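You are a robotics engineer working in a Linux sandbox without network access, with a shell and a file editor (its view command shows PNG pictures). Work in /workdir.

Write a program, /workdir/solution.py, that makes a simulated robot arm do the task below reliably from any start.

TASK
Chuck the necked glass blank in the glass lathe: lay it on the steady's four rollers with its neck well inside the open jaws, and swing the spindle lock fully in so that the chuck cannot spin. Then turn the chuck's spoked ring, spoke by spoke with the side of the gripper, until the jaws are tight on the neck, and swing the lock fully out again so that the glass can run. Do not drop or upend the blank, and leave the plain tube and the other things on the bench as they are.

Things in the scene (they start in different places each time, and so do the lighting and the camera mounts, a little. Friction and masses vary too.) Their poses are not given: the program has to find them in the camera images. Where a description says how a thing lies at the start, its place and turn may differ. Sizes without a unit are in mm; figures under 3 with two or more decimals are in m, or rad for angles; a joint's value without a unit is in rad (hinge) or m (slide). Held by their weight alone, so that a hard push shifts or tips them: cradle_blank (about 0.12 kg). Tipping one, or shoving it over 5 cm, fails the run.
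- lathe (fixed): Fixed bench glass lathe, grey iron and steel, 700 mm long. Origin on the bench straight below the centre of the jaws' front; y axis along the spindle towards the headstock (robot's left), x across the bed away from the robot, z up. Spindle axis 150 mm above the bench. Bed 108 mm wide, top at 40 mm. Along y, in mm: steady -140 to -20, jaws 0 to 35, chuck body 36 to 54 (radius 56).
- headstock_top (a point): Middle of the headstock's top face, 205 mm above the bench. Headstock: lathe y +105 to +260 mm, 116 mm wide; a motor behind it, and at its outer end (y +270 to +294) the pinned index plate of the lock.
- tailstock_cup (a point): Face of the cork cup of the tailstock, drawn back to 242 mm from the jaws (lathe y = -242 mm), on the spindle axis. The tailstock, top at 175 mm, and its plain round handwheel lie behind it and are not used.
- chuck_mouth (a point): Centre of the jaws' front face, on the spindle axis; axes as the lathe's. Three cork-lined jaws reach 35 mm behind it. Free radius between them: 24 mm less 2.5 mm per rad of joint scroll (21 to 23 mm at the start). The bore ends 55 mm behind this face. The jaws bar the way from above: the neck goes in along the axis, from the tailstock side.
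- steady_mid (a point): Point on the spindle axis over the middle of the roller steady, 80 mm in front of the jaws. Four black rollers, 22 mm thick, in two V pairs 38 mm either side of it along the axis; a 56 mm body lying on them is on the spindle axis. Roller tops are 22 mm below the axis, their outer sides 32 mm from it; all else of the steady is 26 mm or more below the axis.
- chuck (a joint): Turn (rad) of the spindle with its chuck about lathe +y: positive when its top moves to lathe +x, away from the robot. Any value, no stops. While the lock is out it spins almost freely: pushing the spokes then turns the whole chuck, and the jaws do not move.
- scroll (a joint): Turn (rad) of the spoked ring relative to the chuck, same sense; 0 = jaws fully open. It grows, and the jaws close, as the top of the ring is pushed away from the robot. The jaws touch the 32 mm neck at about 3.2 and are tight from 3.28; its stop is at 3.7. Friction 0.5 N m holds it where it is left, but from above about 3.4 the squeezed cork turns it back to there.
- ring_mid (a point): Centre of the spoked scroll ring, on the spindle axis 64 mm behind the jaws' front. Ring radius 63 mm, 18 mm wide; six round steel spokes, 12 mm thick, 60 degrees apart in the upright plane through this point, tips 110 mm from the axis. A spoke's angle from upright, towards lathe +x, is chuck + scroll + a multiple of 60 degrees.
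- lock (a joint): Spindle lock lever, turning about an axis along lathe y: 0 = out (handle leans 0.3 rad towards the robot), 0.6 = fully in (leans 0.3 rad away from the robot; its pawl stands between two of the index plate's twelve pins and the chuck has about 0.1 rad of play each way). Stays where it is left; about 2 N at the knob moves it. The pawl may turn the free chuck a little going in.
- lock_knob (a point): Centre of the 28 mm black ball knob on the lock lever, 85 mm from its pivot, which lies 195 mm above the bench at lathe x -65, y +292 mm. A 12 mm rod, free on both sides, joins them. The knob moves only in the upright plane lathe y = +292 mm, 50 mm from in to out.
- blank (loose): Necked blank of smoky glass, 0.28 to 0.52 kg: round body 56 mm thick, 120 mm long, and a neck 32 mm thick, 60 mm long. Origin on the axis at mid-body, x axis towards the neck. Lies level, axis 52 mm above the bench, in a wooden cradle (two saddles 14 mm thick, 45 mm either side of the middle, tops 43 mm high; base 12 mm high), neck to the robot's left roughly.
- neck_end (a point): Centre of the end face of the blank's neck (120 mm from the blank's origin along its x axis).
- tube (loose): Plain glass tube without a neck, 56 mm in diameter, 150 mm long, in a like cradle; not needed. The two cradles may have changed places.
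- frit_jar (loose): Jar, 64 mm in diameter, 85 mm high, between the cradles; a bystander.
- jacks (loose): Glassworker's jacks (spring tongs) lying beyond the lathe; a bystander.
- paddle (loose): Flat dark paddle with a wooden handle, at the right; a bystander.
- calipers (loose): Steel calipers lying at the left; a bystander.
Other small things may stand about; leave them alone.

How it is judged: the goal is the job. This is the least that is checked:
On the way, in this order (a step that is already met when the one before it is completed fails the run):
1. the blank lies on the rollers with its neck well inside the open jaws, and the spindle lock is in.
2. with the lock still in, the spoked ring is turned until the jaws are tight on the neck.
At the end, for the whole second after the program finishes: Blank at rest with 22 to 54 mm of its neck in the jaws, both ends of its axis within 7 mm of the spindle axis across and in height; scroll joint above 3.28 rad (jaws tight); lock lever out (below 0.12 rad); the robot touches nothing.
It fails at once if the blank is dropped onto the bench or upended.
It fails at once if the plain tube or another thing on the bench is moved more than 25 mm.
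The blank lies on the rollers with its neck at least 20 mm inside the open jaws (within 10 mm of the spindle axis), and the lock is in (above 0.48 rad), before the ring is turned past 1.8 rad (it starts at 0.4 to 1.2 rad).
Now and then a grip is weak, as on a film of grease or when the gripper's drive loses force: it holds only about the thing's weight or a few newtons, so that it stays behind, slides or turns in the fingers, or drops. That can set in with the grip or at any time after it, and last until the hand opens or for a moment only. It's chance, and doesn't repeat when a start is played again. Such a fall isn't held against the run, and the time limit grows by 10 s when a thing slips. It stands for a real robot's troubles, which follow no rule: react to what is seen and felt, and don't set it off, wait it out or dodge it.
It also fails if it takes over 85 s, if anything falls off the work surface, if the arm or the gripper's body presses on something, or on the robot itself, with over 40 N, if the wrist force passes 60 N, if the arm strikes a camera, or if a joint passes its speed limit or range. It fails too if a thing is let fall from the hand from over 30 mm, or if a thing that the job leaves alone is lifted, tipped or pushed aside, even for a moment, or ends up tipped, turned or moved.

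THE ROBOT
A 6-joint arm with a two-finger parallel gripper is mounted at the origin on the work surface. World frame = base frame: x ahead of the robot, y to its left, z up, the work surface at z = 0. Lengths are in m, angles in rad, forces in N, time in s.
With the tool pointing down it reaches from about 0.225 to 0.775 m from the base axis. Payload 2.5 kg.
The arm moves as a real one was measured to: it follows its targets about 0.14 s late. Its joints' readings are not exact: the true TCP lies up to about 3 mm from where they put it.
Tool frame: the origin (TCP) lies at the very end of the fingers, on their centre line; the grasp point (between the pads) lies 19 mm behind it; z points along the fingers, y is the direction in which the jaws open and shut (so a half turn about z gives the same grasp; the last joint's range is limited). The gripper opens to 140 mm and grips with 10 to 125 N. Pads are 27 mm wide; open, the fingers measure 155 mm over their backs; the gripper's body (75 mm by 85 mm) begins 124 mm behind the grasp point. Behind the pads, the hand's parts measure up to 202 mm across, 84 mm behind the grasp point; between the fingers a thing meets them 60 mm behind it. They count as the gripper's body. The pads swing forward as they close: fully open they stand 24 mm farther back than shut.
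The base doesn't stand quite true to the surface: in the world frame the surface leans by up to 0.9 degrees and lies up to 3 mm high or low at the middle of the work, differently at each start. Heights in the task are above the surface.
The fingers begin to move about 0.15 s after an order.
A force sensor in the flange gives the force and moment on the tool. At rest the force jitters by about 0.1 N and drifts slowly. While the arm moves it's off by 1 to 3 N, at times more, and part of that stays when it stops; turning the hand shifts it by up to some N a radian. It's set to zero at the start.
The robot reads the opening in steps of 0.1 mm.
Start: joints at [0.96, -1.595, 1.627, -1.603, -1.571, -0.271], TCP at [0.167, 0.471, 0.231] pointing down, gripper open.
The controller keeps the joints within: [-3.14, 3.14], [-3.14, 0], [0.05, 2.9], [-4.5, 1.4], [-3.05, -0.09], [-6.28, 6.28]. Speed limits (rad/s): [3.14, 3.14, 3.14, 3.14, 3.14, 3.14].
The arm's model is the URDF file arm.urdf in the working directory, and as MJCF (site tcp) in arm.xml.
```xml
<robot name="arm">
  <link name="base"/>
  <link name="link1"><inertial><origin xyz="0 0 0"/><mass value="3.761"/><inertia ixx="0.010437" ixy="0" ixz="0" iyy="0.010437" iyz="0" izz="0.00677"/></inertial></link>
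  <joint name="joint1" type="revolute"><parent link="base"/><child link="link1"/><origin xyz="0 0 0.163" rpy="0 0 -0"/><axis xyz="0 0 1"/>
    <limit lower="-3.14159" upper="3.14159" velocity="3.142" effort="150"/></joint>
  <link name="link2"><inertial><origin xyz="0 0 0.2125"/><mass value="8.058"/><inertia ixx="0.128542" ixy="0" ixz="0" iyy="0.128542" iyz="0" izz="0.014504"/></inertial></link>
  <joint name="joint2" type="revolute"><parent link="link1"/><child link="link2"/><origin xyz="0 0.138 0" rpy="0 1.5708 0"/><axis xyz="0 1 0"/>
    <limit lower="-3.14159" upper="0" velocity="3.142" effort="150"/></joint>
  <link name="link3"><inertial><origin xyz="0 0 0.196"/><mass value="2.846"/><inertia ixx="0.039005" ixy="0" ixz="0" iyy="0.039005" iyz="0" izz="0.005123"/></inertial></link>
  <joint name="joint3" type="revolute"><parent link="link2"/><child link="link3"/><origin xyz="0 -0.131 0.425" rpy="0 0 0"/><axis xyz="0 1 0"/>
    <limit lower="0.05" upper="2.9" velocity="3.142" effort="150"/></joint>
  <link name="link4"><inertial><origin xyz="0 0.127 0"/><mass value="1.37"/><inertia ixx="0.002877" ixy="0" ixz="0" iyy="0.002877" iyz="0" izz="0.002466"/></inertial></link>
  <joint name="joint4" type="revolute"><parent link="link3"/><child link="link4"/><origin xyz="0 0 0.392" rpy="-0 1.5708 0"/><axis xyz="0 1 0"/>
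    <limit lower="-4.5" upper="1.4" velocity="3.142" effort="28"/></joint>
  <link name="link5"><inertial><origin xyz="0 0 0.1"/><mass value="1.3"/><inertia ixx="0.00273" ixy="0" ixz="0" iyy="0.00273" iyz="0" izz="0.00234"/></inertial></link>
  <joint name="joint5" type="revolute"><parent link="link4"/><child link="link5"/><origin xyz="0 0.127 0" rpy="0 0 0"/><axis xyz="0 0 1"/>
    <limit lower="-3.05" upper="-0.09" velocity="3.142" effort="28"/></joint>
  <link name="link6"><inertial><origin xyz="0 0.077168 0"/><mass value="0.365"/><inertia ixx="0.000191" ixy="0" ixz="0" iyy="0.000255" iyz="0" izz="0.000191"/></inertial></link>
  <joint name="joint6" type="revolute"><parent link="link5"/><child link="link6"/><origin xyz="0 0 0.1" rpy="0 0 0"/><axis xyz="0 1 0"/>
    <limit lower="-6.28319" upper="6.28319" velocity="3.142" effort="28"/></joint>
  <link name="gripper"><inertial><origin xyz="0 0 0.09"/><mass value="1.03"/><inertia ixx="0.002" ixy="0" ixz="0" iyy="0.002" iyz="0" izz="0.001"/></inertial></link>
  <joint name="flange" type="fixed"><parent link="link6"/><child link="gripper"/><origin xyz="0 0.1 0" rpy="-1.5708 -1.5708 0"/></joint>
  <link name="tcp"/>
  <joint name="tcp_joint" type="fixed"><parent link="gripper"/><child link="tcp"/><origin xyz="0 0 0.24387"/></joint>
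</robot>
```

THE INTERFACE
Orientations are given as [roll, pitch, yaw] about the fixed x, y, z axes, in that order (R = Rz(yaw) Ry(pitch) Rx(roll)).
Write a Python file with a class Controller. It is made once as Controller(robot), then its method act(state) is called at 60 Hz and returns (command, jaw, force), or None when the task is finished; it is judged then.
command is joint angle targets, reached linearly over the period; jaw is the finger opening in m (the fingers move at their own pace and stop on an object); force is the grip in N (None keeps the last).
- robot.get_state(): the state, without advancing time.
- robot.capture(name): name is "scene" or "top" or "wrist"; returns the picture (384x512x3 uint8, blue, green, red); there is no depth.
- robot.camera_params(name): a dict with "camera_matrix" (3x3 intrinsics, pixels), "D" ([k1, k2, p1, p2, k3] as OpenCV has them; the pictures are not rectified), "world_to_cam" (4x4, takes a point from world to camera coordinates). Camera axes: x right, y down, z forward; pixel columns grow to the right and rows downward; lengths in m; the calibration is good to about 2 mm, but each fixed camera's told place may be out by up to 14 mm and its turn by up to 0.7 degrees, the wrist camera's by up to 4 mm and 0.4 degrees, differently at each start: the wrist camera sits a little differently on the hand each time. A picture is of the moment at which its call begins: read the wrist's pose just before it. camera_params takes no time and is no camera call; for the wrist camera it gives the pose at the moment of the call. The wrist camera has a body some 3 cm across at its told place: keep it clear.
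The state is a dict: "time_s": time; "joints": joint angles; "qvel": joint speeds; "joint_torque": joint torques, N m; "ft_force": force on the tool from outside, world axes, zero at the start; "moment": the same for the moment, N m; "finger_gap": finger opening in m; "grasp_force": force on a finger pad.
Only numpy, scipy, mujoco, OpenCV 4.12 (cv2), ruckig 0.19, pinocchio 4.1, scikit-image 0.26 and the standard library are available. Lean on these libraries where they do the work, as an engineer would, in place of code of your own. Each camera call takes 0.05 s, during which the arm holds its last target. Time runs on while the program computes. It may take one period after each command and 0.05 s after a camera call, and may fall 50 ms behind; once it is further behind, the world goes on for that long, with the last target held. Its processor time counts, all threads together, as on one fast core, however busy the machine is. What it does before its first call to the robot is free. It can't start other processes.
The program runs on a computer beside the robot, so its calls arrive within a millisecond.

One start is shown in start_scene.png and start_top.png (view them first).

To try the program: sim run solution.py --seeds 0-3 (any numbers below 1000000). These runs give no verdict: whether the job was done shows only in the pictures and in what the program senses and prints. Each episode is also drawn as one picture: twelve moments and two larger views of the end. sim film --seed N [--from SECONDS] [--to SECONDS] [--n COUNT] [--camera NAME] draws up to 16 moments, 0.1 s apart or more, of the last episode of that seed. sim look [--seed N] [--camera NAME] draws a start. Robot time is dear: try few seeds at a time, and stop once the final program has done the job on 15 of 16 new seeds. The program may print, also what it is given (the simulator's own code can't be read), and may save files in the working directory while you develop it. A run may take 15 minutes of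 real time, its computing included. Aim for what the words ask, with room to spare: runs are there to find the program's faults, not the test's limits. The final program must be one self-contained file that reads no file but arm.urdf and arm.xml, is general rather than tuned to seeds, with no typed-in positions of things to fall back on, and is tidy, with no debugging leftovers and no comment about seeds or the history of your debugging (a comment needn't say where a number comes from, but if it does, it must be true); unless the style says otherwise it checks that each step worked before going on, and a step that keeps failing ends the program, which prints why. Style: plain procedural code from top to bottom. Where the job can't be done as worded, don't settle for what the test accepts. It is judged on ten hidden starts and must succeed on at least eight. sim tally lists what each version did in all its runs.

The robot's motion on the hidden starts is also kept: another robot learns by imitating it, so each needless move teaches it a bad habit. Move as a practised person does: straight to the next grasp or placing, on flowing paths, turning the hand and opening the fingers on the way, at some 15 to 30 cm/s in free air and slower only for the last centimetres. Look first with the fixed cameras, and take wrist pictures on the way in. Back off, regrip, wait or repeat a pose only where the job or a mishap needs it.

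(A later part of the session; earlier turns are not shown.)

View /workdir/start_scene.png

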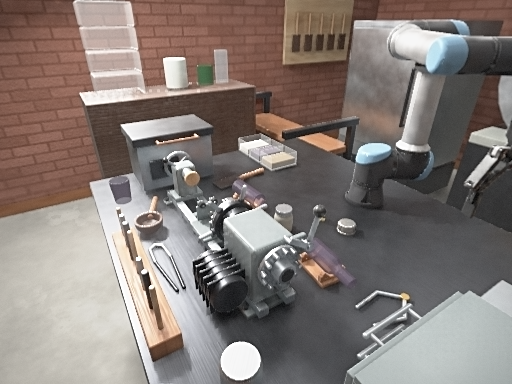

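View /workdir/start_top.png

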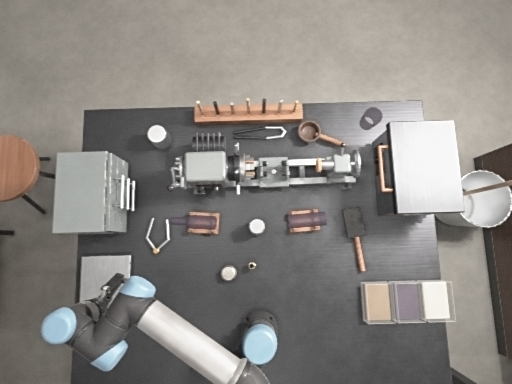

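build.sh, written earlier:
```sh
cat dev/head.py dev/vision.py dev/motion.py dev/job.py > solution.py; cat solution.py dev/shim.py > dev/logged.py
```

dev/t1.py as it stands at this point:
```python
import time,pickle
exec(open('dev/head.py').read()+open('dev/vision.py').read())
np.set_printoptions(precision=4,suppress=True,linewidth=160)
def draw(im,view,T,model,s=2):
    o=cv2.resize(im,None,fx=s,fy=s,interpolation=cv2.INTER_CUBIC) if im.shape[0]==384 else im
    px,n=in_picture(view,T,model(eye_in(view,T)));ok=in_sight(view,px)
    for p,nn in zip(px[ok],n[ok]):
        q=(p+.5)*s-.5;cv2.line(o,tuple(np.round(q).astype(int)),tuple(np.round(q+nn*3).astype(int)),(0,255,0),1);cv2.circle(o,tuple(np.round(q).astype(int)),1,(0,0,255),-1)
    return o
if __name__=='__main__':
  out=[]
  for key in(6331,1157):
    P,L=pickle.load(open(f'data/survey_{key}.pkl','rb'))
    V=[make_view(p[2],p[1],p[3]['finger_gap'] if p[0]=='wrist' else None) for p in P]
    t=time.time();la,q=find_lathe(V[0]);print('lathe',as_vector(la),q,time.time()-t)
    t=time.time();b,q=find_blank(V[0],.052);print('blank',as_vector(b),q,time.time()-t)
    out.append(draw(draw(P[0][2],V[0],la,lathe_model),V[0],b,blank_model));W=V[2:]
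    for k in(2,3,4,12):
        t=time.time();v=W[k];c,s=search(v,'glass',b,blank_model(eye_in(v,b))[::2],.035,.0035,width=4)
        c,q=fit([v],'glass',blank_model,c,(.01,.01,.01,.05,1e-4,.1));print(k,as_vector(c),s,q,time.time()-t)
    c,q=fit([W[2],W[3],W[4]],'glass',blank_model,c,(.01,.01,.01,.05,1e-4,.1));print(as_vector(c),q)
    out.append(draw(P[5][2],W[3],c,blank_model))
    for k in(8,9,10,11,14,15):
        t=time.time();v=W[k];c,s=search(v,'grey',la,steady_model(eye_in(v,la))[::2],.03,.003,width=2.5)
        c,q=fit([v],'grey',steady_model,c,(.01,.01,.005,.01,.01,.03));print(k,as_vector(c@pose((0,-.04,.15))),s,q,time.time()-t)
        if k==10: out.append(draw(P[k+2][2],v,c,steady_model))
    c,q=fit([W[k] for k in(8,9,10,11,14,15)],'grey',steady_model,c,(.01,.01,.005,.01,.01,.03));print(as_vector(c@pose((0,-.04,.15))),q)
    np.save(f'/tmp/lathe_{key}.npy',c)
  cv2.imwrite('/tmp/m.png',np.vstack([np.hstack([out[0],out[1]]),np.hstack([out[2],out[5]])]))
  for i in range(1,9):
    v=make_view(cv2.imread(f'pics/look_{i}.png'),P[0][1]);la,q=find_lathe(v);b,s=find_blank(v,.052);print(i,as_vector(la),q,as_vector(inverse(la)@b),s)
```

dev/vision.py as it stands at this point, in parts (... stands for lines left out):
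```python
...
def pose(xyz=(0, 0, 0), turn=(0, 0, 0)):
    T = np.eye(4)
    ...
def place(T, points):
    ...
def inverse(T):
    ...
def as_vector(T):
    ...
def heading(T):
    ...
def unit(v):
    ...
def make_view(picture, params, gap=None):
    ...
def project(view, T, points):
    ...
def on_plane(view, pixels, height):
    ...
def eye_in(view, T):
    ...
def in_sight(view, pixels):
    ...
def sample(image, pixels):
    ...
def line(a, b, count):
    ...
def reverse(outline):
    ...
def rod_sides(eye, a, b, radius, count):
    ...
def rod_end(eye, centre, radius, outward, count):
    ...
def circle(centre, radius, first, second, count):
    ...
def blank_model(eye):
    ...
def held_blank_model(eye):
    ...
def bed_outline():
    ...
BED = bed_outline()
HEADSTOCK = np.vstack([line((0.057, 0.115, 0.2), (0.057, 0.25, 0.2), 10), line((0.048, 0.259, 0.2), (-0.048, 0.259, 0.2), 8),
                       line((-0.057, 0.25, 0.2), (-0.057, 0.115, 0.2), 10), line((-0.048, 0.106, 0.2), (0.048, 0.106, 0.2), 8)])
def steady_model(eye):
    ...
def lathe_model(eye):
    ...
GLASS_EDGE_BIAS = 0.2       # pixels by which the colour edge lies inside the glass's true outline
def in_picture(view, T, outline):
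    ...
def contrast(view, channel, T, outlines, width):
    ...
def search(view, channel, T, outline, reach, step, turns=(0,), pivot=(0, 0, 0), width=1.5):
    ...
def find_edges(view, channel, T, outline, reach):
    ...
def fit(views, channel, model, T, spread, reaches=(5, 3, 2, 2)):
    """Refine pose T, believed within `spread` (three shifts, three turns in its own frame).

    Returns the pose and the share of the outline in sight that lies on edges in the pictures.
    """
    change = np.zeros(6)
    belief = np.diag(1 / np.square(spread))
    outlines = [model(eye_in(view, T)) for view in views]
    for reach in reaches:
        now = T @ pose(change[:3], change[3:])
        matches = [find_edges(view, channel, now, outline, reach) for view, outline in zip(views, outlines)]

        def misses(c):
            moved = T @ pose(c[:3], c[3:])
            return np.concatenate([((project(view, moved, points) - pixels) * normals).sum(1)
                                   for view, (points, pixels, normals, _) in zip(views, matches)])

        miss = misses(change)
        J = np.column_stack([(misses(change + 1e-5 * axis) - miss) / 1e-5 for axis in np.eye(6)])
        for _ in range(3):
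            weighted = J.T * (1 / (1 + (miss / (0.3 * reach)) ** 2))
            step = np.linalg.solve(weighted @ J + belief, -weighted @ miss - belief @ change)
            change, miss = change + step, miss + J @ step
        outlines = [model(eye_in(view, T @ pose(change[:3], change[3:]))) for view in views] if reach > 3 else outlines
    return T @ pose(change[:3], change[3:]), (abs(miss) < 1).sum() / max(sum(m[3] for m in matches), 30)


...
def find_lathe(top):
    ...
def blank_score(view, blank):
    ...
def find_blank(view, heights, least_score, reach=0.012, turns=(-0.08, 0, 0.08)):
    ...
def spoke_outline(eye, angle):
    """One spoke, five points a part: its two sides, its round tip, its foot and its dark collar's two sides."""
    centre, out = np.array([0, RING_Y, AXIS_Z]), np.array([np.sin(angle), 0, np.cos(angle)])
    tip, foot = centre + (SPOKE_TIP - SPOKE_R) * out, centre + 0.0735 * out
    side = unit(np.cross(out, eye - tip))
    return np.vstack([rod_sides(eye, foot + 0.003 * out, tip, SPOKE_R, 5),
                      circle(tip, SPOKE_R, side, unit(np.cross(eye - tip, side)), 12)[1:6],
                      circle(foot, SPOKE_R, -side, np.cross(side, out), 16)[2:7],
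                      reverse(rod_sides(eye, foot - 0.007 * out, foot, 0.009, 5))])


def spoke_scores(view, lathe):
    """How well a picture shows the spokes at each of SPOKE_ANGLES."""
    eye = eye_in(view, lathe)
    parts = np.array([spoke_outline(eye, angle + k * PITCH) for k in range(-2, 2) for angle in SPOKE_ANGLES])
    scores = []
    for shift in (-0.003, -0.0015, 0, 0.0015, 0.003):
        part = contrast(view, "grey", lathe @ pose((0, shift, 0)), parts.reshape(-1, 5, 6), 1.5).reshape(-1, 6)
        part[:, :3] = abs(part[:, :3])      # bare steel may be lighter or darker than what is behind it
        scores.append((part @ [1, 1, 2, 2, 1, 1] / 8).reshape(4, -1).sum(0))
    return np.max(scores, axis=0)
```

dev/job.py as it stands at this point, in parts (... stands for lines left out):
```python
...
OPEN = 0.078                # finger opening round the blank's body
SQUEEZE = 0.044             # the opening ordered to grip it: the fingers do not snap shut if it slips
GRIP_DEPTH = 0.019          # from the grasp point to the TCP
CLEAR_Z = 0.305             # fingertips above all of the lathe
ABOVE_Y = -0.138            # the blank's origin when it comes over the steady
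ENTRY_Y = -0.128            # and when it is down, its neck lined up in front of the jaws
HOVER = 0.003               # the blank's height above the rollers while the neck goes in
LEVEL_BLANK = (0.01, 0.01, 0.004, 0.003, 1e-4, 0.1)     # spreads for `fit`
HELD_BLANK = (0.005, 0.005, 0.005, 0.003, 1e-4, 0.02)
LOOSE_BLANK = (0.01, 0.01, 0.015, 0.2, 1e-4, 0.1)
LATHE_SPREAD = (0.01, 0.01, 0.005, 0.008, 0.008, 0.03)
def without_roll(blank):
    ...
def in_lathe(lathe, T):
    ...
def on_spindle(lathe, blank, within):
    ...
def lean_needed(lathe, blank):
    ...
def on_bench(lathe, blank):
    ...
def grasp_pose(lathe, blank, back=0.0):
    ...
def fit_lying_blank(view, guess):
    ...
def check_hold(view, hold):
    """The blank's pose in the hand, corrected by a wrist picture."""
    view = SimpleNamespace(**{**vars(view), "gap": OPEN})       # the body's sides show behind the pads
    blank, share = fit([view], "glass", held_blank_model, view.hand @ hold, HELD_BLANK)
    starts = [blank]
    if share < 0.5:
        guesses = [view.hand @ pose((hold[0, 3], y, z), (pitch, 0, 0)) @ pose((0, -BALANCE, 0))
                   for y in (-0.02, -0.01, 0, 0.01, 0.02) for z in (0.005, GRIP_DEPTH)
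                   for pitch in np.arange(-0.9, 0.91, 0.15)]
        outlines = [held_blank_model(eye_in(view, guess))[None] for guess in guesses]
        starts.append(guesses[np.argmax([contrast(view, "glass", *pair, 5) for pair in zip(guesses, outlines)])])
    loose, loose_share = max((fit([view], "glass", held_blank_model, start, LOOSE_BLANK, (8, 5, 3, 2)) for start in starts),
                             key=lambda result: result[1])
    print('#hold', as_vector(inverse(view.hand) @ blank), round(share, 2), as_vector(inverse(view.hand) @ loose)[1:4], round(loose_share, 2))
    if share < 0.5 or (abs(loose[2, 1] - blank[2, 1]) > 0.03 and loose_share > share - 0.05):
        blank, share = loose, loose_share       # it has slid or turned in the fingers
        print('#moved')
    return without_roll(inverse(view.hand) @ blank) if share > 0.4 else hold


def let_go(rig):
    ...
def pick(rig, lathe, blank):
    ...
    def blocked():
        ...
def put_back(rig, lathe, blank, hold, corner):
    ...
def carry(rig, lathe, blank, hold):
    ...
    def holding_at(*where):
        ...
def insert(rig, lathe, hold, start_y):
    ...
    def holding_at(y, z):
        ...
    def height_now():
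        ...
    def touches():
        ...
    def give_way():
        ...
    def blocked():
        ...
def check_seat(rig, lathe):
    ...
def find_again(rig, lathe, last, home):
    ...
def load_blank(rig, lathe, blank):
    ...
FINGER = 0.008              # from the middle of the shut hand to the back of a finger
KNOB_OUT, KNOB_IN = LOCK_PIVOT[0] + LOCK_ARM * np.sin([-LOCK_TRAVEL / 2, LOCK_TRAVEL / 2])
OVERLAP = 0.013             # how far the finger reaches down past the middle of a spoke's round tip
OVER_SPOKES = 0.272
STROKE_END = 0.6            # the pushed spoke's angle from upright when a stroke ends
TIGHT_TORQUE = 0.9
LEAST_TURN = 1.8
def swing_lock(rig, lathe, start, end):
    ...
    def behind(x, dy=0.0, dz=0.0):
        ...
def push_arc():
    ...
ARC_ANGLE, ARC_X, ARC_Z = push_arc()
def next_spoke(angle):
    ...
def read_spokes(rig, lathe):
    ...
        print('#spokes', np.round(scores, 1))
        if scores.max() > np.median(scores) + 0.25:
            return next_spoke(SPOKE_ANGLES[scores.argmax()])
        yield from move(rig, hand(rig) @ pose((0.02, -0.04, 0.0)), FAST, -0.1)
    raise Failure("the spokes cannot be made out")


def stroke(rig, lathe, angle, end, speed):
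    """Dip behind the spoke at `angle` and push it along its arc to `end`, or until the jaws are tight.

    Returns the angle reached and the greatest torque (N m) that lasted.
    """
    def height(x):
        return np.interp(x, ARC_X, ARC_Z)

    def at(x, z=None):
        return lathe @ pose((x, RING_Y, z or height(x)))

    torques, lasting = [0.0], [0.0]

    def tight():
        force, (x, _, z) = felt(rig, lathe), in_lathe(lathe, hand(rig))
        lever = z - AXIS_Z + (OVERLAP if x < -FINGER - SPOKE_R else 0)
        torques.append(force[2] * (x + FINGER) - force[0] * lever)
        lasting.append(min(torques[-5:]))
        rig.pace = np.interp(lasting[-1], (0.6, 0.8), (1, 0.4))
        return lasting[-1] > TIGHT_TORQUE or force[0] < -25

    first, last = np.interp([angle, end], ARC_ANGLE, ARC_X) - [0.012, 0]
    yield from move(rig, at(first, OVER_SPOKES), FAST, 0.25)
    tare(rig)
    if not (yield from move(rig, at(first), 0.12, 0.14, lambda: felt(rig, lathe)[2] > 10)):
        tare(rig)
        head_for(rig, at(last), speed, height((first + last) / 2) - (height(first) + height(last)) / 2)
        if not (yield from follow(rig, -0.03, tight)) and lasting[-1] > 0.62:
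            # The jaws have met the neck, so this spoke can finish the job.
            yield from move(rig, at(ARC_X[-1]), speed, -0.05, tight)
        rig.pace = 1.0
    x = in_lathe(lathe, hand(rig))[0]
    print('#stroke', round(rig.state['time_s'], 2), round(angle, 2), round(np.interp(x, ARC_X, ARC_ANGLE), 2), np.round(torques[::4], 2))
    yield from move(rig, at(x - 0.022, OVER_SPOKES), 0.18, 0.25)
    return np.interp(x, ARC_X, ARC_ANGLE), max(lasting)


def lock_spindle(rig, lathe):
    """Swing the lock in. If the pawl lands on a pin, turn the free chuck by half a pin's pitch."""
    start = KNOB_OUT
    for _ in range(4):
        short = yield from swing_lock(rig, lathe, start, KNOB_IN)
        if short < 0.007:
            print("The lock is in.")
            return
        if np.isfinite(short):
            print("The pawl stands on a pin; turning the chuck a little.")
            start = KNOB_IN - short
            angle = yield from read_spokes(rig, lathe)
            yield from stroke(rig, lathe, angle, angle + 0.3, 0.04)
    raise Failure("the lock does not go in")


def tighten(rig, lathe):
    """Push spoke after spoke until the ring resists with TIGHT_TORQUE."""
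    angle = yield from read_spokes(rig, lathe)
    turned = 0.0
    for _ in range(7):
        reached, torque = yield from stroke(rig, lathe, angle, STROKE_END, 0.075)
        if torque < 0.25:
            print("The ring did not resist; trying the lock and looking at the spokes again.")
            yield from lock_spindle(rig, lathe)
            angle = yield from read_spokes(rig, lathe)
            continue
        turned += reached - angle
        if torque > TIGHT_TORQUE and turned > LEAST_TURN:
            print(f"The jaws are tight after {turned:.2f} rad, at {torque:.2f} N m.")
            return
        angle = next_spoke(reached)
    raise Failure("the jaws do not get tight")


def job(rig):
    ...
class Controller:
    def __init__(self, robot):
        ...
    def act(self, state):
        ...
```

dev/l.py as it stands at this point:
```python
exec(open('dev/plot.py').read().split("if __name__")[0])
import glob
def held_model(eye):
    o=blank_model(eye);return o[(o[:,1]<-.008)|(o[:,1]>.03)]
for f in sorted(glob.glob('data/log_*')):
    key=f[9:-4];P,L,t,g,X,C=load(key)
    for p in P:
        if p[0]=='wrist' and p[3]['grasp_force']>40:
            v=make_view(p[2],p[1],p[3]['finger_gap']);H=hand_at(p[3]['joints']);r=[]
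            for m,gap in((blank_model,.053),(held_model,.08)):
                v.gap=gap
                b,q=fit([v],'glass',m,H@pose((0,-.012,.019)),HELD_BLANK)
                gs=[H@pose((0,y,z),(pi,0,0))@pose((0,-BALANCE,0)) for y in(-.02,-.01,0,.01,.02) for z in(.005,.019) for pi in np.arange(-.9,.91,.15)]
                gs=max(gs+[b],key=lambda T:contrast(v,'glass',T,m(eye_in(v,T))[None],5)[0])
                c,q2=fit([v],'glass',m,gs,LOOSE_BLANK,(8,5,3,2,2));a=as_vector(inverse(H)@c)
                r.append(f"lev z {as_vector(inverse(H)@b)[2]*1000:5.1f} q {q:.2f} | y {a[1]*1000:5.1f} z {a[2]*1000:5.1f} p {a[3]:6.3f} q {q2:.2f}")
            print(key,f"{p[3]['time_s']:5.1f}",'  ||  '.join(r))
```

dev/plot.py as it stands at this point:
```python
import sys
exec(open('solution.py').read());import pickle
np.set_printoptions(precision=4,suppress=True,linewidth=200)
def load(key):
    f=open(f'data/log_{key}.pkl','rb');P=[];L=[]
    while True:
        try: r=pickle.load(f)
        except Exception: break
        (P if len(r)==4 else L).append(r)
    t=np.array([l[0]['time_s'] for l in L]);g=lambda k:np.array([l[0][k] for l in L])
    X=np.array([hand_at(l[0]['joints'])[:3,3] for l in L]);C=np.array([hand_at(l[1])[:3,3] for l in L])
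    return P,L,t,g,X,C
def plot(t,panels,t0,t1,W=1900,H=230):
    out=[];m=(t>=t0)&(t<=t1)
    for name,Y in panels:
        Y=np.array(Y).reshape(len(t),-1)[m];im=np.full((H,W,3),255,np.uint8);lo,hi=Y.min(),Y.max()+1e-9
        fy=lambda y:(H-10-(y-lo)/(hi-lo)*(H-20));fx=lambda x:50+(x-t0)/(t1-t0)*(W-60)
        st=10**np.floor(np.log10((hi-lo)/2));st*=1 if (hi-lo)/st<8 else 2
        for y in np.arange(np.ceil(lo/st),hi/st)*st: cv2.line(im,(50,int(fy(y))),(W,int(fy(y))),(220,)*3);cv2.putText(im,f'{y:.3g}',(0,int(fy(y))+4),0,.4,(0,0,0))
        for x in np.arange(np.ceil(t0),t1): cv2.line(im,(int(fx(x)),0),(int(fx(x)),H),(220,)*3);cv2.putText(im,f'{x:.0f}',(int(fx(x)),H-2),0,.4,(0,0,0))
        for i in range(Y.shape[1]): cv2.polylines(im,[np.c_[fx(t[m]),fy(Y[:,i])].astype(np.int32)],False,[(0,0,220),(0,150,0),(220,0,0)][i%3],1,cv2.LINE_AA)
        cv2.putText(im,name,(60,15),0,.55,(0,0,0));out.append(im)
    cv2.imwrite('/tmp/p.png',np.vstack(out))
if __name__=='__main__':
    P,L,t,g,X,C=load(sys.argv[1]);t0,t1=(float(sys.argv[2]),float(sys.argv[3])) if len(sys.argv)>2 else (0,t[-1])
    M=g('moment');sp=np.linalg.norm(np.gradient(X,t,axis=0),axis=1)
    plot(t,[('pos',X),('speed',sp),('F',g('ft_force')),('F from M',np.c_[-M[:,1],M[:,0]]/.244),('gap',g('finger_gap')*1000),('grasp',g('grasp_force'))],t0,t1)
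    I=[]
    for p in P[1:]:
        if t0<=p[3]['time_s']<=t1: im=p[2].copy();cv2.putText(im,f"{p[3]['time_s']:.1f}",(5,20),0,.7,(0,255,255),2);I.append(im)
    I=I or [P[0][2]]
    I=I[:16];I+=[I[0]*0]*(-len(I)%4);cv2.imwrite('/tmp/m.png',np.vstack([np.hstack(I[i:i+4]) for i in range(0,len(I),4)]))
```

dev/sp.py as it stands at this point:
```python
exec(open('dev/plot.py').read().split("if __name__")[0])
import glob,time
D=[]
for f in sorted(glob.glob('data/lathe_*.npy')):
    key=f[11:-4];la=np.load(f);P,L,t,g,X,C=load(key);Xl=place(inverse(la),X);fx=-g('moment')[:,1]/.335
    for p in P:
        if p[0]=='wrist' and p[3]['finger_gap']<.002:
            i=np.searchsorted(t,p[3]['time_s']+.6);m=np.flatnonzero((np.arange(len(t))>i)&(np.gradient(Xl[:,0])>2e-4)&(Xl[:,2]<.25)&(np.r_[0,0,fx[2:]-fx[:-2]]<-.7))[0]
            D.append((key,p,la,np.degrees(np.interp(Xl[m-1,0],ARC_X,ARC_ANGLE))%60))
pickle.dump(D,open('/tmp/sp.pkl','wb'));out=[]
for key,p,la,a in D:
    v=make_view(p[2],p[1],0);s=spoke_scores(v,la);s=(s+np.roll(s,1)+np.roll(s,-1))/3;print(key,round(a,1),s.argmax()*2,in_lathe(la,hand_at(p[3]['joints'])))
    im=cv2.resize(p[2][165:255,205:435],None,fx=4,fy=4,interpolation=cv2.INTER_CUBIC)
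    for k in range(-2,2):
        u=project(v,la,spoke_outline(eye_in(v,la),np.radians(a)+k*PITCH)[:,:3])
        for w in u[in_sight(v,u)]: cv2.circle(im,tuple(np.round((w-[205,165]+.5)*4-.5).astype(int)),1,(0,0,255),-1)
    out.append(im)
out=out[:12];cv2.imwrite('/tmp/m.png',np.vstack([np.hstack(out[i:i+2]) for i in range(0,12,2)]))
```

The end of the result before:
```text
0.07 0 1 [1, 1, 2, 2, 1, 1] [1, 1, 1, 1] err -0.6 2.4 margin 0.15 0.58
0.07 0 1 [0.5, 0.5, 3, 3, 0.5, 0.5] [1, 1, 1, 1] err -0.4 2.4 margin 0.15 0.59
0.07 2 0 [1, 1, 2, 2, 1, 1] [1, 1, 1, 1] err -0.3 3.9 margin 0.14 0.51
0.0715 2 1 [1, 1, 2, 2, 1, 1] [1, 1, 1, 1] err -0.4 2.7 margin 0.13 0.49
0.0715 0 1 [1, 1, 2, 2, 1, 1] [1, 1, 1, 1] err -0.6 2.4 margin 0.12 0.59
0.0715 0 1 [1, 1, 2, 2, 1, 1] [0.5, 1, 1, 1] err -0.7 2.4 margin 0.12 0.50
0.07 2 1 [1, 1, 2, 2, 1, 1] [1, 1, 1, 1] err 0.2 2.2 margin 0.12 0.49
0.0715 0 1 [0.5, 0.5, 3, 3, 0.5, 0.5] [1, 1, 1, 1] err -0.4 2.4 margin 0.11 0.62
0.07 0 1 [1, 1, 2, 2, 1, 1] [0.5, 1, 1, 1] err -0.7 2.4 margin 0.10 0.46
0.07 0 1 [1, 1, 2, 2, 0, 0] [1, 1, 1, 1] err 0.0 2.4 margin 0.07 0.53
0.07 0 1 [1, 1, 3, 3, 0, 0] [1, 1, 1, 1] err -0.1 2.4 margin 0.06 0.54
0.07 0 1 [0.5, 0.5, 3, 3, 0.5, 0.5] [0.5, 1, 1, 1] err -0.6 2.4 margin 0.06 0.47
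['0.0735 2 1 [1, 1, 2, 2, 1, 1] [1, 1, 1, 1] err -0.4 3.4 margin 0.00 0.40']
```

```bash
cd /workdir; python3 - <<'E'
s=open('dev/vision.py').read()
s=s.replace("centre + 0.0735 * out","centre + 0.071 * out")
s=s.replace('''    for shift in (-0.003, -0.0015, 0, 0.0015, 0.003):
        part = contrast(view, "grey", lathe @ pose((0, shift, 0)), parts.reshape(-1, 5, 6), 1.5).reshape(-1, 6)''','''    for x, y in product((-0.0025, 0, 0.0025), (-0.003, -0.0015, 0, 0.0015, 0.003)):
        part = contrast(view, "grey", lathe @ pose((x, y, 0)), parts.reshape(-1, 5, 6), 1.5).reshape(-1, 6)''')
s=s.replace("    return np.max(scores, axis=0)\n","    best = np.max(scores, axis=0)\n    return (np.roll(best, 1) + best + np.roll(best, -1)) / 3\n")
open('dev/vision.py','w').write(s)
s=open('dev/head.py').read().replace("import os\n","from itertools import product\n");open('dev/head.py','w').write(s)
s=open('dev/job.py').read()
a=s.index("    for _ in range(3):\n        scores");b=s.index("def stroke")
s=s[:a]+'''    scores = np.zeros(len(SPOKE_ANGLES))
    for other_place in ((0.03, RING_Y - 0.04, 0.28), (-0.03, RING_Y - 0.09, 0.28), None):
        scores += spoke_scores((yield from look(rig, "wrist")), lathe)
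        lead = scores.max() - np.roll(scores, -scores.argmax())[7:-6].max()
        print('#spokes', scores.argmax() * 2, round(lead, 2))
        if lead > 0.2:
            return next_spoke(SPOKE_ANGLES[scores.argmax()])
        if other_place:
            yield from move(rig, lathe @ pose(other_place), FAST)
    raise Failure("the spokes cannot be made out")


'''+s[b:]
a=s.index("def lock_spindle");b=s.index("def tighten")
s=s[:a]+'''def lock_spindle(rig, lathe):
    """Swing the lock in. If the pawl lands on a pin, turn the free chuck by part of the pins' pitch."""
    start = KNOB_OUT
    for nudge in (0.28, 0.15, 0.28, None):
        short = yield from swing_lock(rig, lathe, start, KNOB_IN)
        if short < 0.007:
            print("The lock is in.")
            return
        if nudge and np.isfinite(short):
            print("The pawl stands on a pin; turning the chuck a little.")
            start = KNOB_IN - short
            angle = yield from read_spokes(rig, lathe)
            yield from stroke(rig, lathe, angle, angle + nudge, 0.05)
    raise Failure("the lock does not go in")


'''+s[b:]
s=s.replace('''    blank, share = fit([view], "glass", held_blank_model, view.hand @ hold, HELD_BLANK)
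''','''    blank = view.hand @ hold
    blank, _ = search(view, "glass", blank, held_blank_model(eye_in(view, blank)), 0.006, 0.0015, width=3)
    blank, share = fit([view], "glass", held_blank_model, blank, HELD_BLANK)
''').replace("> 0.03 and loose_share","> 0.045 and loose_share")
open('dev/job.py','w').write(s)
E
sh dev/build.sh; python3 - <<'E'
exec(open('dev/plot.py').read().split("if __name__")[0])
import time,glob
for key,p,la,a in pickle.load(open('/tmp/sp.pkl','rb')):
    t0=time.time();s=spoke_scores(make_view(p[2],p[1],0),la);print(key,round(a),s.argmax()*2,round(s.max()-np.roll(s,-s.argmax())[7:-6].max(),2),round(time.time()-t0,3))
for f in sorted(glob.glob('data/lathe_*')):
    P=load(f[11:-4])[0];h=pose((0,-BALANCE,GRIP_DEPTH))
    for p in P:
        if p[0]=='wrist' and p[3]['grasp_force']>40:
            v=make_view(p[2],p[1],.053);v.hand=hand_at(p[3]['joints']);h=check_hold(v,h)
E
cat dev/job.py | grep -v "print('#"
```

```text
12426 7 8 0.72 0.086
12426 22 22 0.78 0.083
16940 52 50 0.81 0.077
22858 0 58 0.82 0.068
22858 15 14 0.78 0.071
22858 32 30 0.93 0.069
35065 14 12 0.4 0.075
35065 28 30 0.71 0.089
35172 60 0 0.87 0.082
35172 25 26 0.83 0.072
52077 60 2 0.82 0.105
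5540 37 38 0.58 0.094
6328 25 24 0.13 0.089
#hold [ 0.0015 -0.0121  0.02    0.     -0.     -0.0009] 0.72 [-0.012   0.0195  0.0056] 0.76
#hold [ 0.0016 -0.012   0.0194 -0.     -0.      0.0007] 0.73 [-0.012   0.0192 -0.003 ] 0.76
#hold [ 0.0005 -0.0118  0.0183 -0.0006  0.      0.    ] 0.73 [-0.0115  0.0178 -0.0305] 0.7
#hold [ 0.0006 -0.0117  0.0186 -0.0007 -0.     -0.0018] 0.7 [-0.0116  0.0185 -0.0056] 0.74
#hold [ 0.0011 -0.0117  0.0177 -0.0002  0.     -0.0001] 0.7 [-0.0116  0.0176 -0.0076] 0.71
#hold [ 0.0012 -0.0118  0.0178 -0.0002  0.      0.0016] 0.8 [-0.0118  0.0178  0.    ] 0.79
#hold [ 0.0003 -0.0117  0.0191  0.0003 -0.     -0.0033] 0.72 [-0.0118  0.0194  0.013 ] 0.71
#hold [ 0.0004 -0.0118  0.0193  0.0004 -0.     -0.0013] 0.69 [-0.0119  0.0195  0.0137] 0.68
#hold [ 0.0023 -0.0114  0.0183 -0.0003  0.     -0.0047] 0.72 [-0.0114  0.018  -0.0086] 0.74
#hold [ 0.0022 -0.0114  0.0181 -0.0006  0.     -0.0053] 0.75 [-0.0112  0.018  -0.0155] 0.68
#hold [ 0.0041 -0.0118  0.0196  0.      0.     -0.001 ] 0.7 [-0.0118  0.0197 -0.0078] 0.61
#hold [ 0.0039 -0.0117  0.0195 -0.0002  0.     -0.0034] 0.81 [-0.0116  0.0195 -0.0131] 0.76
#hold [ 0.0003 -0.012   0.0183  0.0001 -0.     -0.0021] 0.6 [-0.012   0.0178  0.0164] 0.64
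#hold [ 0.0005 -0.0119  0.0173  0.0004 -0.     -0.0008] 0.64 [-0.012   0.0177  0.0089] 0.62
#hold [-0.0001 -0.0119  0.0191 -0.0004  0.     -0.0019] 0.56 [-0.0117  0.0186 -0.0306] 0.6
#hold [-0.     -0.0117  0.0194 -0.0008  0.     -0.0004] 0.59 [-0.0116  0.0192 -0.0181] 0.66
# ---------------------------------------------------------------- the blank

OPEN = 0.078                # finger opening round the blank's body
SQUEEZE = 0.044             # the opening ordered to grip it: the fingers do not snap shut if it slips
GRIP_DEPTH = 0.019          # from the grasp point to the TCP
CLEAR_Z = 0.305             # fingertips above all of the lathe
ABOVE_Y = -0.138            # the blank's origin when it comes over the steady
ENTRY_Y = -0.128            # and when it is down, its neck lined up in front of the jaws
HOVER = 0.003               # the blank's height above the rollers while the neck goes in
LEVEL_BLANK = (0.01, 0.01, 0.004, 0.003, 1e-4, 0.1)     # spreads for `fit`
HELD_BLANK = (0.005, 0.005, 0.005, 0.003, 1e-4, 0.02)
LOOSE_BLANK = (0.01, 0.01, 0.015, 0.2, 1e-4, 0.1)
LATHE_SPREAD = (0.01, 0.01, 0.005, 0.008, 0.008, 0.03)


def without_roll(blank):
    """The same pose of the round blank, with its x axis level."""
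    return pose(blank[:3, 3], (0, 0, heading(blank))) @ pose(turn=(np.arcsin(blank[2, 1]), 0, 0))


def in_lathe(lathe, T):
    return place(inverse(lathe), T[:3, 3])


def on_spindle(lathe, blank, within):
    """Whether both ends of the blank lie near the spindle's axis, the neck towards the jaws."""
    ends = place(inverse(lathe) @ blank, [(0, -0.06, 0), (0, NECK_END, 0)])
    return ends[1, 1] > ends[0, 1] and abs(ends[:, [0, 2]] - [0, AXIS_Z]).max() < within


def lean_needed(lathe, blank):
    """How far (rad) the hand must lean to keep its links clear of the lathe while it grips the blank."""
    x, y, _ = in_lathe(lathe, blank @ pose((0, BALANCE, 0)))
    bulk = SPOKE_TIP if abs(y - RING_Y) < 0.05 else 0.07 if y > 0 else 0.055
    return max(bulk + 0.085 - abs(x), 0) / 0.09 if abs(x) > 0.06 else 0.0


def on_bench(lathe, blank):
    return in_lathe(lathe, blank)[2] < (BODY_R + CRADLE_Z) / 2


def grasp_pose(lathe, blank, back=0.0):
    """The hand round the blank's balance point, or `back` from there, leaning away from the lathe."""
    grip = without_roll(blank) @ pose((0, BALANCE, 0))
    lean = min(lean_needed(lathe, blank), 0.22 if on_bench(lathe, blank) else 0.38)
    lean *= np.sign(in_lathe(lathe, grip)[0]) * (grip[:3, 0] @ lathe[:3, 0])
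    return grip @ pose(turn=(0, lean, 0)) @ pose((0, 0, back - GRIP_DEPTH))


def fit_lying_blank(view, guess):
    """Refine the pose of the blank at rest. It is taken to be level unless it clearly is not."""
    blank, share = fit([view], "glass", blank_model, guess, LOOSE_BLANK)
    if abs(blank[2, 1]) < 0.09:
        level = pose((*blank[:2, 3], guess[2, 3]), (0, 0, heading(blank)))
        blank, share = fit([view], "glass", blank_model, level, LEVEL_BLANK, (3, 2, 2))
    return blank, share


def check_hold(view, hold):
    """The blank's pose in the hand, corrected by a wrist picture."""
    view = SimpleNamespace(**{**vars(view), "gap": OPEN})       # the body's sides show behind the pads
    blank = view.hand @ hold
    blank, _ = search(view, "glass", blank, held_blank_model(eye_in(view, blank)), 0.006, 0.0015, width=3)
    blank, share = fit([view], "glass", held_blank_model, blank, HELD_BLANK)
    starts = [blank]
    if share < 0.5:
        guesses = [view.hand @ pose((hold[0, 3], y, z), (pitch, 0, 0)) @ pose((0, -BALANCE, 0))
                   for y in (-0.02, -0.01, 0, 0.01, 0.02) for z in (0.005, GRIP_DEPTH)
                   for pitch in np.arange(-0.9, 0.91, 0.15)]
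        outlines = [held_blank_model(eye_in(view, guess))[None] for guess in guesses]
        starts.append(guesses[np.argmax([contrast(view, "glass", *pair, 5) for pair in zip(guesses, outlines)])])
    loose, loose_share = max((fit([view], "glass", held_blank_model, start, LOOSE_BLANK, (8, 5, 3, 2)) for start in starts),
                             key=lambda result: result[1])
    if share < 0.5 or (abs(loose[2, 1] - blank[2, 1]) > 0.045 and loose_share > share - 0.05):
        blank, share = loose, loose_share       # it has slid or turned in the fingers
    return without_roll(inverse(view.hand) @ blank) if share > 0.4 else hold


def let_go(rig):
    rig.jaw, rig.holding = OPEN, False
    if not (yield from follow(rig, -1.0, lambda: rig.state["finger_gap"] > 0.066)):
        raise Failure("the fingers do not open")


def pick(rig, lathe, blank):
    """Come down on the blank, correcting the aim by wrist pictures, and grip it. Returns its pose."""
    rig.jaw = OPEN
    head_for(rig, grasp_pose(lathe, blank, 0.125), FAST)
    for left in (0.4, -0.2):
        yield from follow(rig, left)
        view = yield from look(rig, "wrist")
        seen, _ = search(view, "glass", blank, blank_model(eye_in(view, blank))[::2], 0.035, 0.0035, width=4)
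        seen, share = fit_lying_blank(view, seen)
        if share > 0.4:
            break
    else:
        raise Mishap("the blank is not where it was seen")
    head_for(rig, grasp_pose(lathe, seen, 0.125), FAST)
    yield from follow(rig, 0.28)
    yield from move(rig, grasp_pose(lathe, seen, 0.02), 0.18, 0.55)
    closer, share = fit_lying_blank((yield from look(rig, "wrist")), seen)
    if share < 0.3:
        raise Mishap("the blank has moved")
    head_for(rig, grasp_pose(lathe, closer, 0.02), FAST)
    tare(rig)

    def blocked():
        return np.linalg.norm(felt(rig, lathe)) > 10

    if (yield from follow(rig, 0.24, blocked)) or (yield from move(rig, grasp_pose(lathe, closer), 0.08, 0.0, blocked)):
        raise Mishap("the fingers were stopped on the way down")
    for _ in range(3):
        rig.jaw, rig.holding = SQUEEZE, True
        for _ in range(40):
            yield from tick(rig)
            if rig.state["grasp_force"] > 0.7 * GRIP_FORCE:
                return closer
        print("The grip is weak; gripping again.")
        yield from let_go(rig)
    raise Mishap("the grip stays weak")


def put_back(rig, lathe, blank, hold, corner):
    """Lay the blank down where it was picked up."""
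    yield from move(rig, lathe @ pose(corner) @ inverse(hold), CARRY, 0.35)
    for height, left in ((0.11, 0.3), (0.02, 0.15)):
        yield from move(rig, pose((0, 0, height)) @ blank @ inverse(hold), CARRY, left)
    tare(rig)
    yield from move(rig, pose((0, 0, -0.01)) @ blank @ inverse(hold), 0.025, -0.1, lambda: felt(rig, lathe)[2] > 5)


def carry(rig, lathe, blank, hold):
    """Lift the blank and bring it over the steady. Returns the lathe and the hold as seen on the way."""
    def holding_at(*where):
        return lathe @ pose(where) @ inverse(hold)

    x, y, z = in_lathe(lathe, blank)
    lift = grasp_pose(lathe, blank, max(0.15 - z, 0.04))
    if abs(x) < 0.06:       # it has fallen on the lathe: draw it from under the tailstock's cup, then straight up
        drawn = grasp_pose(lathe, blank, 0.008) @ pose((0, max(CUP_Y + 0.085 - y, 0), 0))
        yield from move(rig, drawn, 0.08, 0.1)
        lift = pose((0, 0, max(0.18 - drawn[2, 3], 0.02))) @ drawn
    yield from move(rig, lift, CARRY, 0.35)
    if y > -0.08:           # round the spokes
        corner = (np.sign(x) * max(abs(x), 0.19), -0.08, 0.18)
    else:
        corner = (np.sign(x) * max(abs(x), 0.14), (y + ABOVE_Y) / 2, 0.18)
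    if abs(x) > 0.06:
        yield from move(rig, holding_at(*corner), CARRY, 0.35)
    head_for(rig, holding_at(0, ABOVE_Y, 0.185), 0.16)
    views = []
    for left in (0.85, 0.45):
        yield from follow(rig, left)
        view = yield from look(rig, "wrist")
        seen = lathe
        if not views and abs(x) > 0.06:
            seen, _ = search(view, "grey", lathe, steady_model(eye_in(view, lathe))[::2], 0.018, 0.003, width=2.5)
        seen, share = fit(views + [view], "grey", steady_model, seen, LATHE_SPREAD)
        if share > 0.35:
            lathe, views = seen, views + [view]
        yield from tick(rig)
        hold = check_hold(view, hold)
        if abs(hold[2, 1]) > 0.35:
            yield from put_back(rig, lathe, blank, hold, corner)
            raise Mishap("the blank turned in the fingers")
        head_for(rig, holding_at(0, ABOVE_Y, 0.185), CARRY)
    if not views and abs(x) > 0.06:
        yield from put_back(rig, lathe, blank, hold, corner)
        raise Mishap("the steady could not be made out")
    yield from follow(rig, 0.22)
    return lathe, hold


def insert(rig, lathe, hold, start_y):
    """Lower the blank to just above the rollers, slide its neck into the jaws and set it down."""
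    def holding_at(y, z):
        return lathe @ pose((0, y, z)) @ inverse(hold)

    def height_now():
        return in_lathe(lathe, hand(rig) @ hold)[2]

    def touches():
        return felt(rig, lathe)[2] > 4.5

    def give_way():
        """Yield to what the rollers and jaws push sideways, up or down."""
        force = felt(rig, lathe)
        excess = force - np.clip(force, -2.5, 2.5)
        rig.goal[:3] += lathe[:3, :3] @ (excess * [1, 0, 1]) * 3e-4 * DT

    def blocked():
        give_way()
        return np.linalg.norm(felt(rig, lathe) * [1, 2, 0.8]) > 16

    tare(rig)
    height = AXIS_Z + HOVER
    if (yield from move(rig, holding_at(start_y, height), 0.06, 0.06, touches)):
        hold = check_hold((yield from look(rig, "wrist")), hold)
        height = np.clip(height_now() + 0.001, height, height + 0.003)
        yield from move(rig, holding_at(start_y, height), 0.04)
    for _ in range(3):
        if not (yield from move(rig, holding_at(STEADY_Y, height), 0.055, 0.04, blocked)):
            break
        print("The neck did not go in; backing off and feeling for the rollers.")
        hold = check_hold((yield from look(rig, "wrist")), hold)
        yield from move(rig, holding_at(start_y, height + 0.002), 0.04, -0.1, give_way)
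        tare(rig)
        yield from move(rig, holding_at(start_y, AXIS_Z - 0.012), 0.015, -0.1, touches)
        height = height_now() + 0.0015
        yield from move(rig, holding_at(start_y, height), 0.04)
    else:
        raise Failure("the neck does not go into the jaws")
    hit = yield from move(rig, pose(rig.goal[:3] - [0, 0, 0.010], rig.goal[3:]), 0.012, -0.1, touches)
    yield from let_go(rig)


def check_seat(rig, lathe):
    """Rise from the blank and see on the way that it lies on the rollers with its neck well in."""
    yield from move(rig, lathe @ pose((0, -0.06, 0.29)), FAST, 0.55)
    view = yield from look(rig, "wrist")
    seated = lathe @ pose((0, STEADY_Y, AXIS_Z))
    blank, share = fit([view], "glass", blank_model, seated, (0.005, 0.02, 0.002, 0.01, 1e-4, 0.03), (10, 5, 2, 2))
    depth = in_lathe(lathe, blank)[1] + NECK_END
    if share < 0.35 or not on_spindle(lathe, blank, 0.006) or not 0.028 < depth < 0.052:
        raise Mishap("the blank does not lie right on the rollers")
    print(f"The blank lies on the rollers, its neck {depth * 1000:.0f} mm in the jaws.")


def find_again(rig, lathe, last, home):
    """Open the hand and look for the blank, from near to far, until it is seen to lie still."""
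    rig.jaw, rig.holding = OPEN, False
    here = pose(rig.goal[:3], rig.goal[3:])
    yield from follow(rig, -1.0, lambda: rig.state["finger_gap"] > 0.066)
    near = here @ pose((0, 0, max(0.16 - here[2, 3], 0.03)))
    above = pose((*near[:2, 3], max(near[2, 3], CLEAR_Z)), (0, 0, heading(here)))
    aside = pose((*home[:2, 3], CLEAR_Z))
    heights = lathe[2, 3] + np.array([BODY_R, CRADLE_Z, 0.1, AXIS_Z])
    for station, camera in ((near, "wrist"), (above, "wrist"), (above, "top"), (aside, "top")):
        yield from move(rig, station, FAST)
        for _ in range(10):
            view = yield from look(rig, camera)
            blank = find_blank(view, heights, 0.6, 0.024, np.arange(-0.2, 0.21, 0.1))
            if blank is None:
                break
            if np.linalg.norm((blank - last)[:2, 3]) < 0.004:
                return blank
            last = blank
    raise Failure("the blank is nowhere to be seen at rest")


def load_blank(rig, lathe, blank):
    """Lay the blank on the rollers with its neck in the jaws. Returns the lathe's exact pose."""
    home = hand(rig)
    from_top = True
    for attempt in range(4):
        if attempt:
            blank = yield from find_again(rig, lathe, blank, home)
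            if on_bench(lathe, blank) and lean_needed(lathe, blank) > 0.38:
                raise Failure("the blank has rolled against the lathe, where the hand cannot get round it")
            above = grasp_pose(lathe, blank, 0.125)
            if np.linalg.norm((above - hand(rig))[:2, 3]) > 0.04:
                for T in (hand(rig), above):
                    yield from move(rig, pose((0, 0, CLEAR_Z - T[2, 3])) @ T, FAST, 0.25)
        try:
            seen = yield from pick(rig, lathe, blank)
            if from_top:    # the top camera's error is much the same for the blank and the lathe
                lathe = pose((seen - blank)[:3, 3] * [1, 1, 0]) @ lathe
            blank, hold, from_top = seen, pose((0, -BALANCE, GRIP_DEPTH)), False
            if on_spindle(lathe, blank, 0.012):
                hold = check_hold((yield from look(rig, "wrist")), hold)
                yield from insert(rig, lathe, hold, in_lathe(lathe, blank)[1])
            else:
                lathe, hold = yield from carry(rig, lathe, blank, hold)
                yield from insert(rig, lathe, hold, ENTRY_Y)
            yield from check_seat(rig, lathe)
        except Mishap as mishap:
            print(f"Trying again: {mishap}.")
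        else:
            # The fingers centre what they hold, so any sideways offset seen is the wrist camera's own.
            return pose(-hold[0, 3] * lathe[:3, 0]) @ lathe
    raise Failure("the blank could not be laid in the lathe")


# ---------------------------------------------------------------- the lock and the ring
# Both are pushed with the back of a finger, the hand shut and upright.

FINGER = 0.008              # from the middle of the shut hand to the back of a finger
KNOB_OUT, KNOB_IN = LOCK_PIVOT[0] + LOCK_ARM * np.sin([-LOCK_TRAVEL / 2, LOCK_TRAVEL / 2])
OVERLAP = 0.013             # how far the finger reaches down past the middle of a spoke's round tip
OVER_SPOKES = 0.272
STROKE_END = 0.6            # the pushed spoke's angle from upright when a stroke ends
TIGHT_TORQUE = 0.9
LEAST_TURN = 1.8


def swing_lock(rig, lathe, start, end):
    """Push the knob from x = start towards x = end until it stops. Returns how far short it stopped."""
    way = np.sign(end - start)
    y, z = LOCK_PIVOT[1], LOCK_PIVOT[2] + LOCK_ARM - 0.016

    def behind(x, dy=0.0, dz=0.0):
        return lathe @ pose((x - way * (KNOB_R + FINGER), y + dy, z + dz))

    yield from move(rig, behind(start - way * 0.02, -0.04, 0.022), FAST, 0.35)
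    yield from move(rig, behind(start - way * 0.012), 0.15, 0.15)
    tare(rig)
    free_to = KNOB_OUT + (0.022 if way > 0 else 0.010)      # short of the pins, or of the stop
    hit = yield from move(rig, behind(free_to), 0.06, 0.16, lambda: -way * felt(rig, lathe)[0] > 11)
    hit = hit or (yield from move(rig, behind(end + way * 0.012), 0.028, -0.1, lambda: -way * felt(rig, lathe)[0] > 7))
    x = in_lathe(lathe, hand(rig))[0] + way * (KNOB_R + FINGER)
    yield from move(rig, behind(x - way * 0.018, -0.015, 0.022), 0.15, 0.25)
    return way * (end - x) if hit else np.inf


def push_arc():
    """Spoke angles, with the TCP's x and z in the lathe's frame as the finger pushes near the spoke's tip.

    A spoke leaning towards the finger meets its back with the tip; one leaning away meets its end.
    """
    angle = np.linspace(-1.0, 0.9, 39)
    sin, cos, tip = np.sin(angle), np.cos(angle), SPOKE_TIP - SPOKE_R
    x = np.where(angle < 0, tip * sin - SPOKE_R, (tip - OVERLAP) * sin - SPOKE_R * cos) - FINGER
    z = np.where(angle < 0, tip * cos - OVERLAP, (tip - OVERLAP) * cos + SPOKE_R * sin) + AXIS_Z
    return angle, x, z


ARC_ANGLE, ARC_X, ARC_Z = push_arc()


def next_spoke(angle):
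    """The angle of the spoke to push, given any spoke's."""
    return (angle + 0.72) % PITCH - 0.72


def read_spokes(rig, lathe):
    """Come over the ring and return the angle of the spoke to push."""
    yield from move(rig, lathe @ pose((-0.06, RING_Y, 0.28)), FAST, 0.1)
    scores = np.zeros(len(SPOKE_ANGLES))
    for other_place in ((0.03, RING_Y - 0.04, 0.28), (-0.03, RING_Y - 0.09, 0.28), None):
        scores += spoke_scores((yield from look(rig, "wrist")), lathe)
        lead = scores.max() - np.roll(scores, -scores.argmax())[7:-6].max()
        if lead > 0.2:
            return next_spoke(SPOKE_ANGLES[scores.argmax()])
        if other_place:
            yield from move(rig, lathe @ pose(other_place), FAST)
    raise Failure("the spokes cannot be made out")


def stroke(rig, lathe, angle, end, speed):
    """Dip behind the spoke at `angle` and push it along its arc to `end`, or until the jaws are tight.

    Returns the angle reached and the greatest torque (N m) that lasted.
    """
    def height(x):
        return np.interp(x, ARC_X, ARC_Z)

    def at(x, z=None):
        return lathe @ pose((x, RING_Y, z or height(x)))

    torques, lasting = [0.0], [0.0]

    def tight():
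        force, (x, _, z) = felt(rig, lathe), in_lathe(lathe, hand(rig))
        lever = z - AXIS_Z + (OVERLAP if x < -FINGER - SPOKE_R else 0)
        torques.append(force[2] * (x + FINGER) - force[0] * lever)
        lasting.append(min(torques[-5:]))
        rig.pace = np.interp(lasting[-1], (0.6, 0.8), (1, 0.4))
        return lasting[-1] > TIGHT_TORQUE or force[0] < -25

    first, last = np.interp([angle, end], ARC_ANGLE, ARC_X) - [0.012, 0]
    yield from move(rig, at(first, OVER_SPOKES), FAST, 0.25)
    tare(rig)
    if not (yield from move(rig, at(first), 0.12, 0.14, lambda: felt(rig, lathe)[2] > 10)):
        tare(rig)
        head_for(rig, at(last), speed, height((first + last) / 2) - (height(first) + height(last)) / 2)
        if not (yield from follow(rig, -0.03, tight)) and lasting[-1] > 0.62:
            # The jaws have met the neck, so this spoke can finish the job.
            yield from move(rig, at(ARC_X[-1]), speed, -0.05, tight)
        rig.pace = 1.0
    x = in_lathe(lathe, hand(rig))[0]
    yield from move(rig, at(x - 0.022, OVER_SPOKES), 0.18, 0.25)
    return np.interp(x, ARC_X, ARC_ANGLE), max(lasting)


def lock_spindle(rig, lathe):
    """Swing the lock in. If the pawl lands on a pin, turn the free chuck by part of the pins' pitch."""
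    start = KNOB_OUT
    for nudge in (0.28, 0.15, 0.28, None):
        short = yield from swing_lock(rig, lathe, start, KNOB_IN)
        if short < 0.007:
            print("The lock is in.")
            return
        if nudge and np.isfinite(short):
            print("The pawl stands on a pin; turning the chuck a little.")
            start = KNOB_IN - short
            angle = yield from read_spokes(rig, lathe)
            yield from stroke(rig, lathe, angle, angle + nudge, 0.05)
    raise Failure("the lock does not go in")


def tighten(rig, lathe):
    """Push spoke after spoke until the ring resists with TIGHT_TORQUE."""
    angle = yield from read_spokes(rig, lathe)
    turned = 0.0
    for _ in range(7):
        reached, torque = yield from stroke(rig, lathe, angle, STROKE_END, 0.075)
        if torque < 0.25:
            print("The ring did not resist; trying the lock and looking at the spokes again.")
            yield from lock_spindle(rig, lathe)
            angle = yield from read_spokes(rig, lathe)
            continue
        turned += reached - angle
        if torque > TIGHT_TORQUE and turned > LEAST_TURN:
            print(f"The jaws are tight after {turned:.2f} rad, at {torque:.2f} N m.")
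            return
        angle = next_spoke(reached)
    raise Failure("the jaws do not get tight")


def job(rig):
    top = yield from look(rig, "top")
    lathe, share = find_lathe(top)
    blank = find_blank(top, [CRADLE_Z], 0.45)
    if share < 0.4 or blank is None:
        raise Failure("the lathe or the blank cannot be found")
    lathe = yield from load_blank(rig, lathe, blank)
    rig.jaw = 0.0
    yield from lock_spindle(rig, lathe)
    yield from tighten(rig, lathe)
    for _ in range(2):
        if (yield from swing_lock(rig, lathe, KNOB_IN, KNOB_OUT)) < 0.007:
            print("The lock is out; the job is done.")
            yield from follow(rig, -0.2)
            return
    raise Failure("the lock does not come out")


class Controller:
    def __init__(self, robot):
        self.steps = job(make_rig(robot))
        self.started = False

    def act(self, state):
        try:
            command = self.steps.send(state if self.started else None)
        except StopIteration:
            return None
        except Failure as failure:
            print("Stopped:", failure)
            return None
        self.started = True
        return command
```

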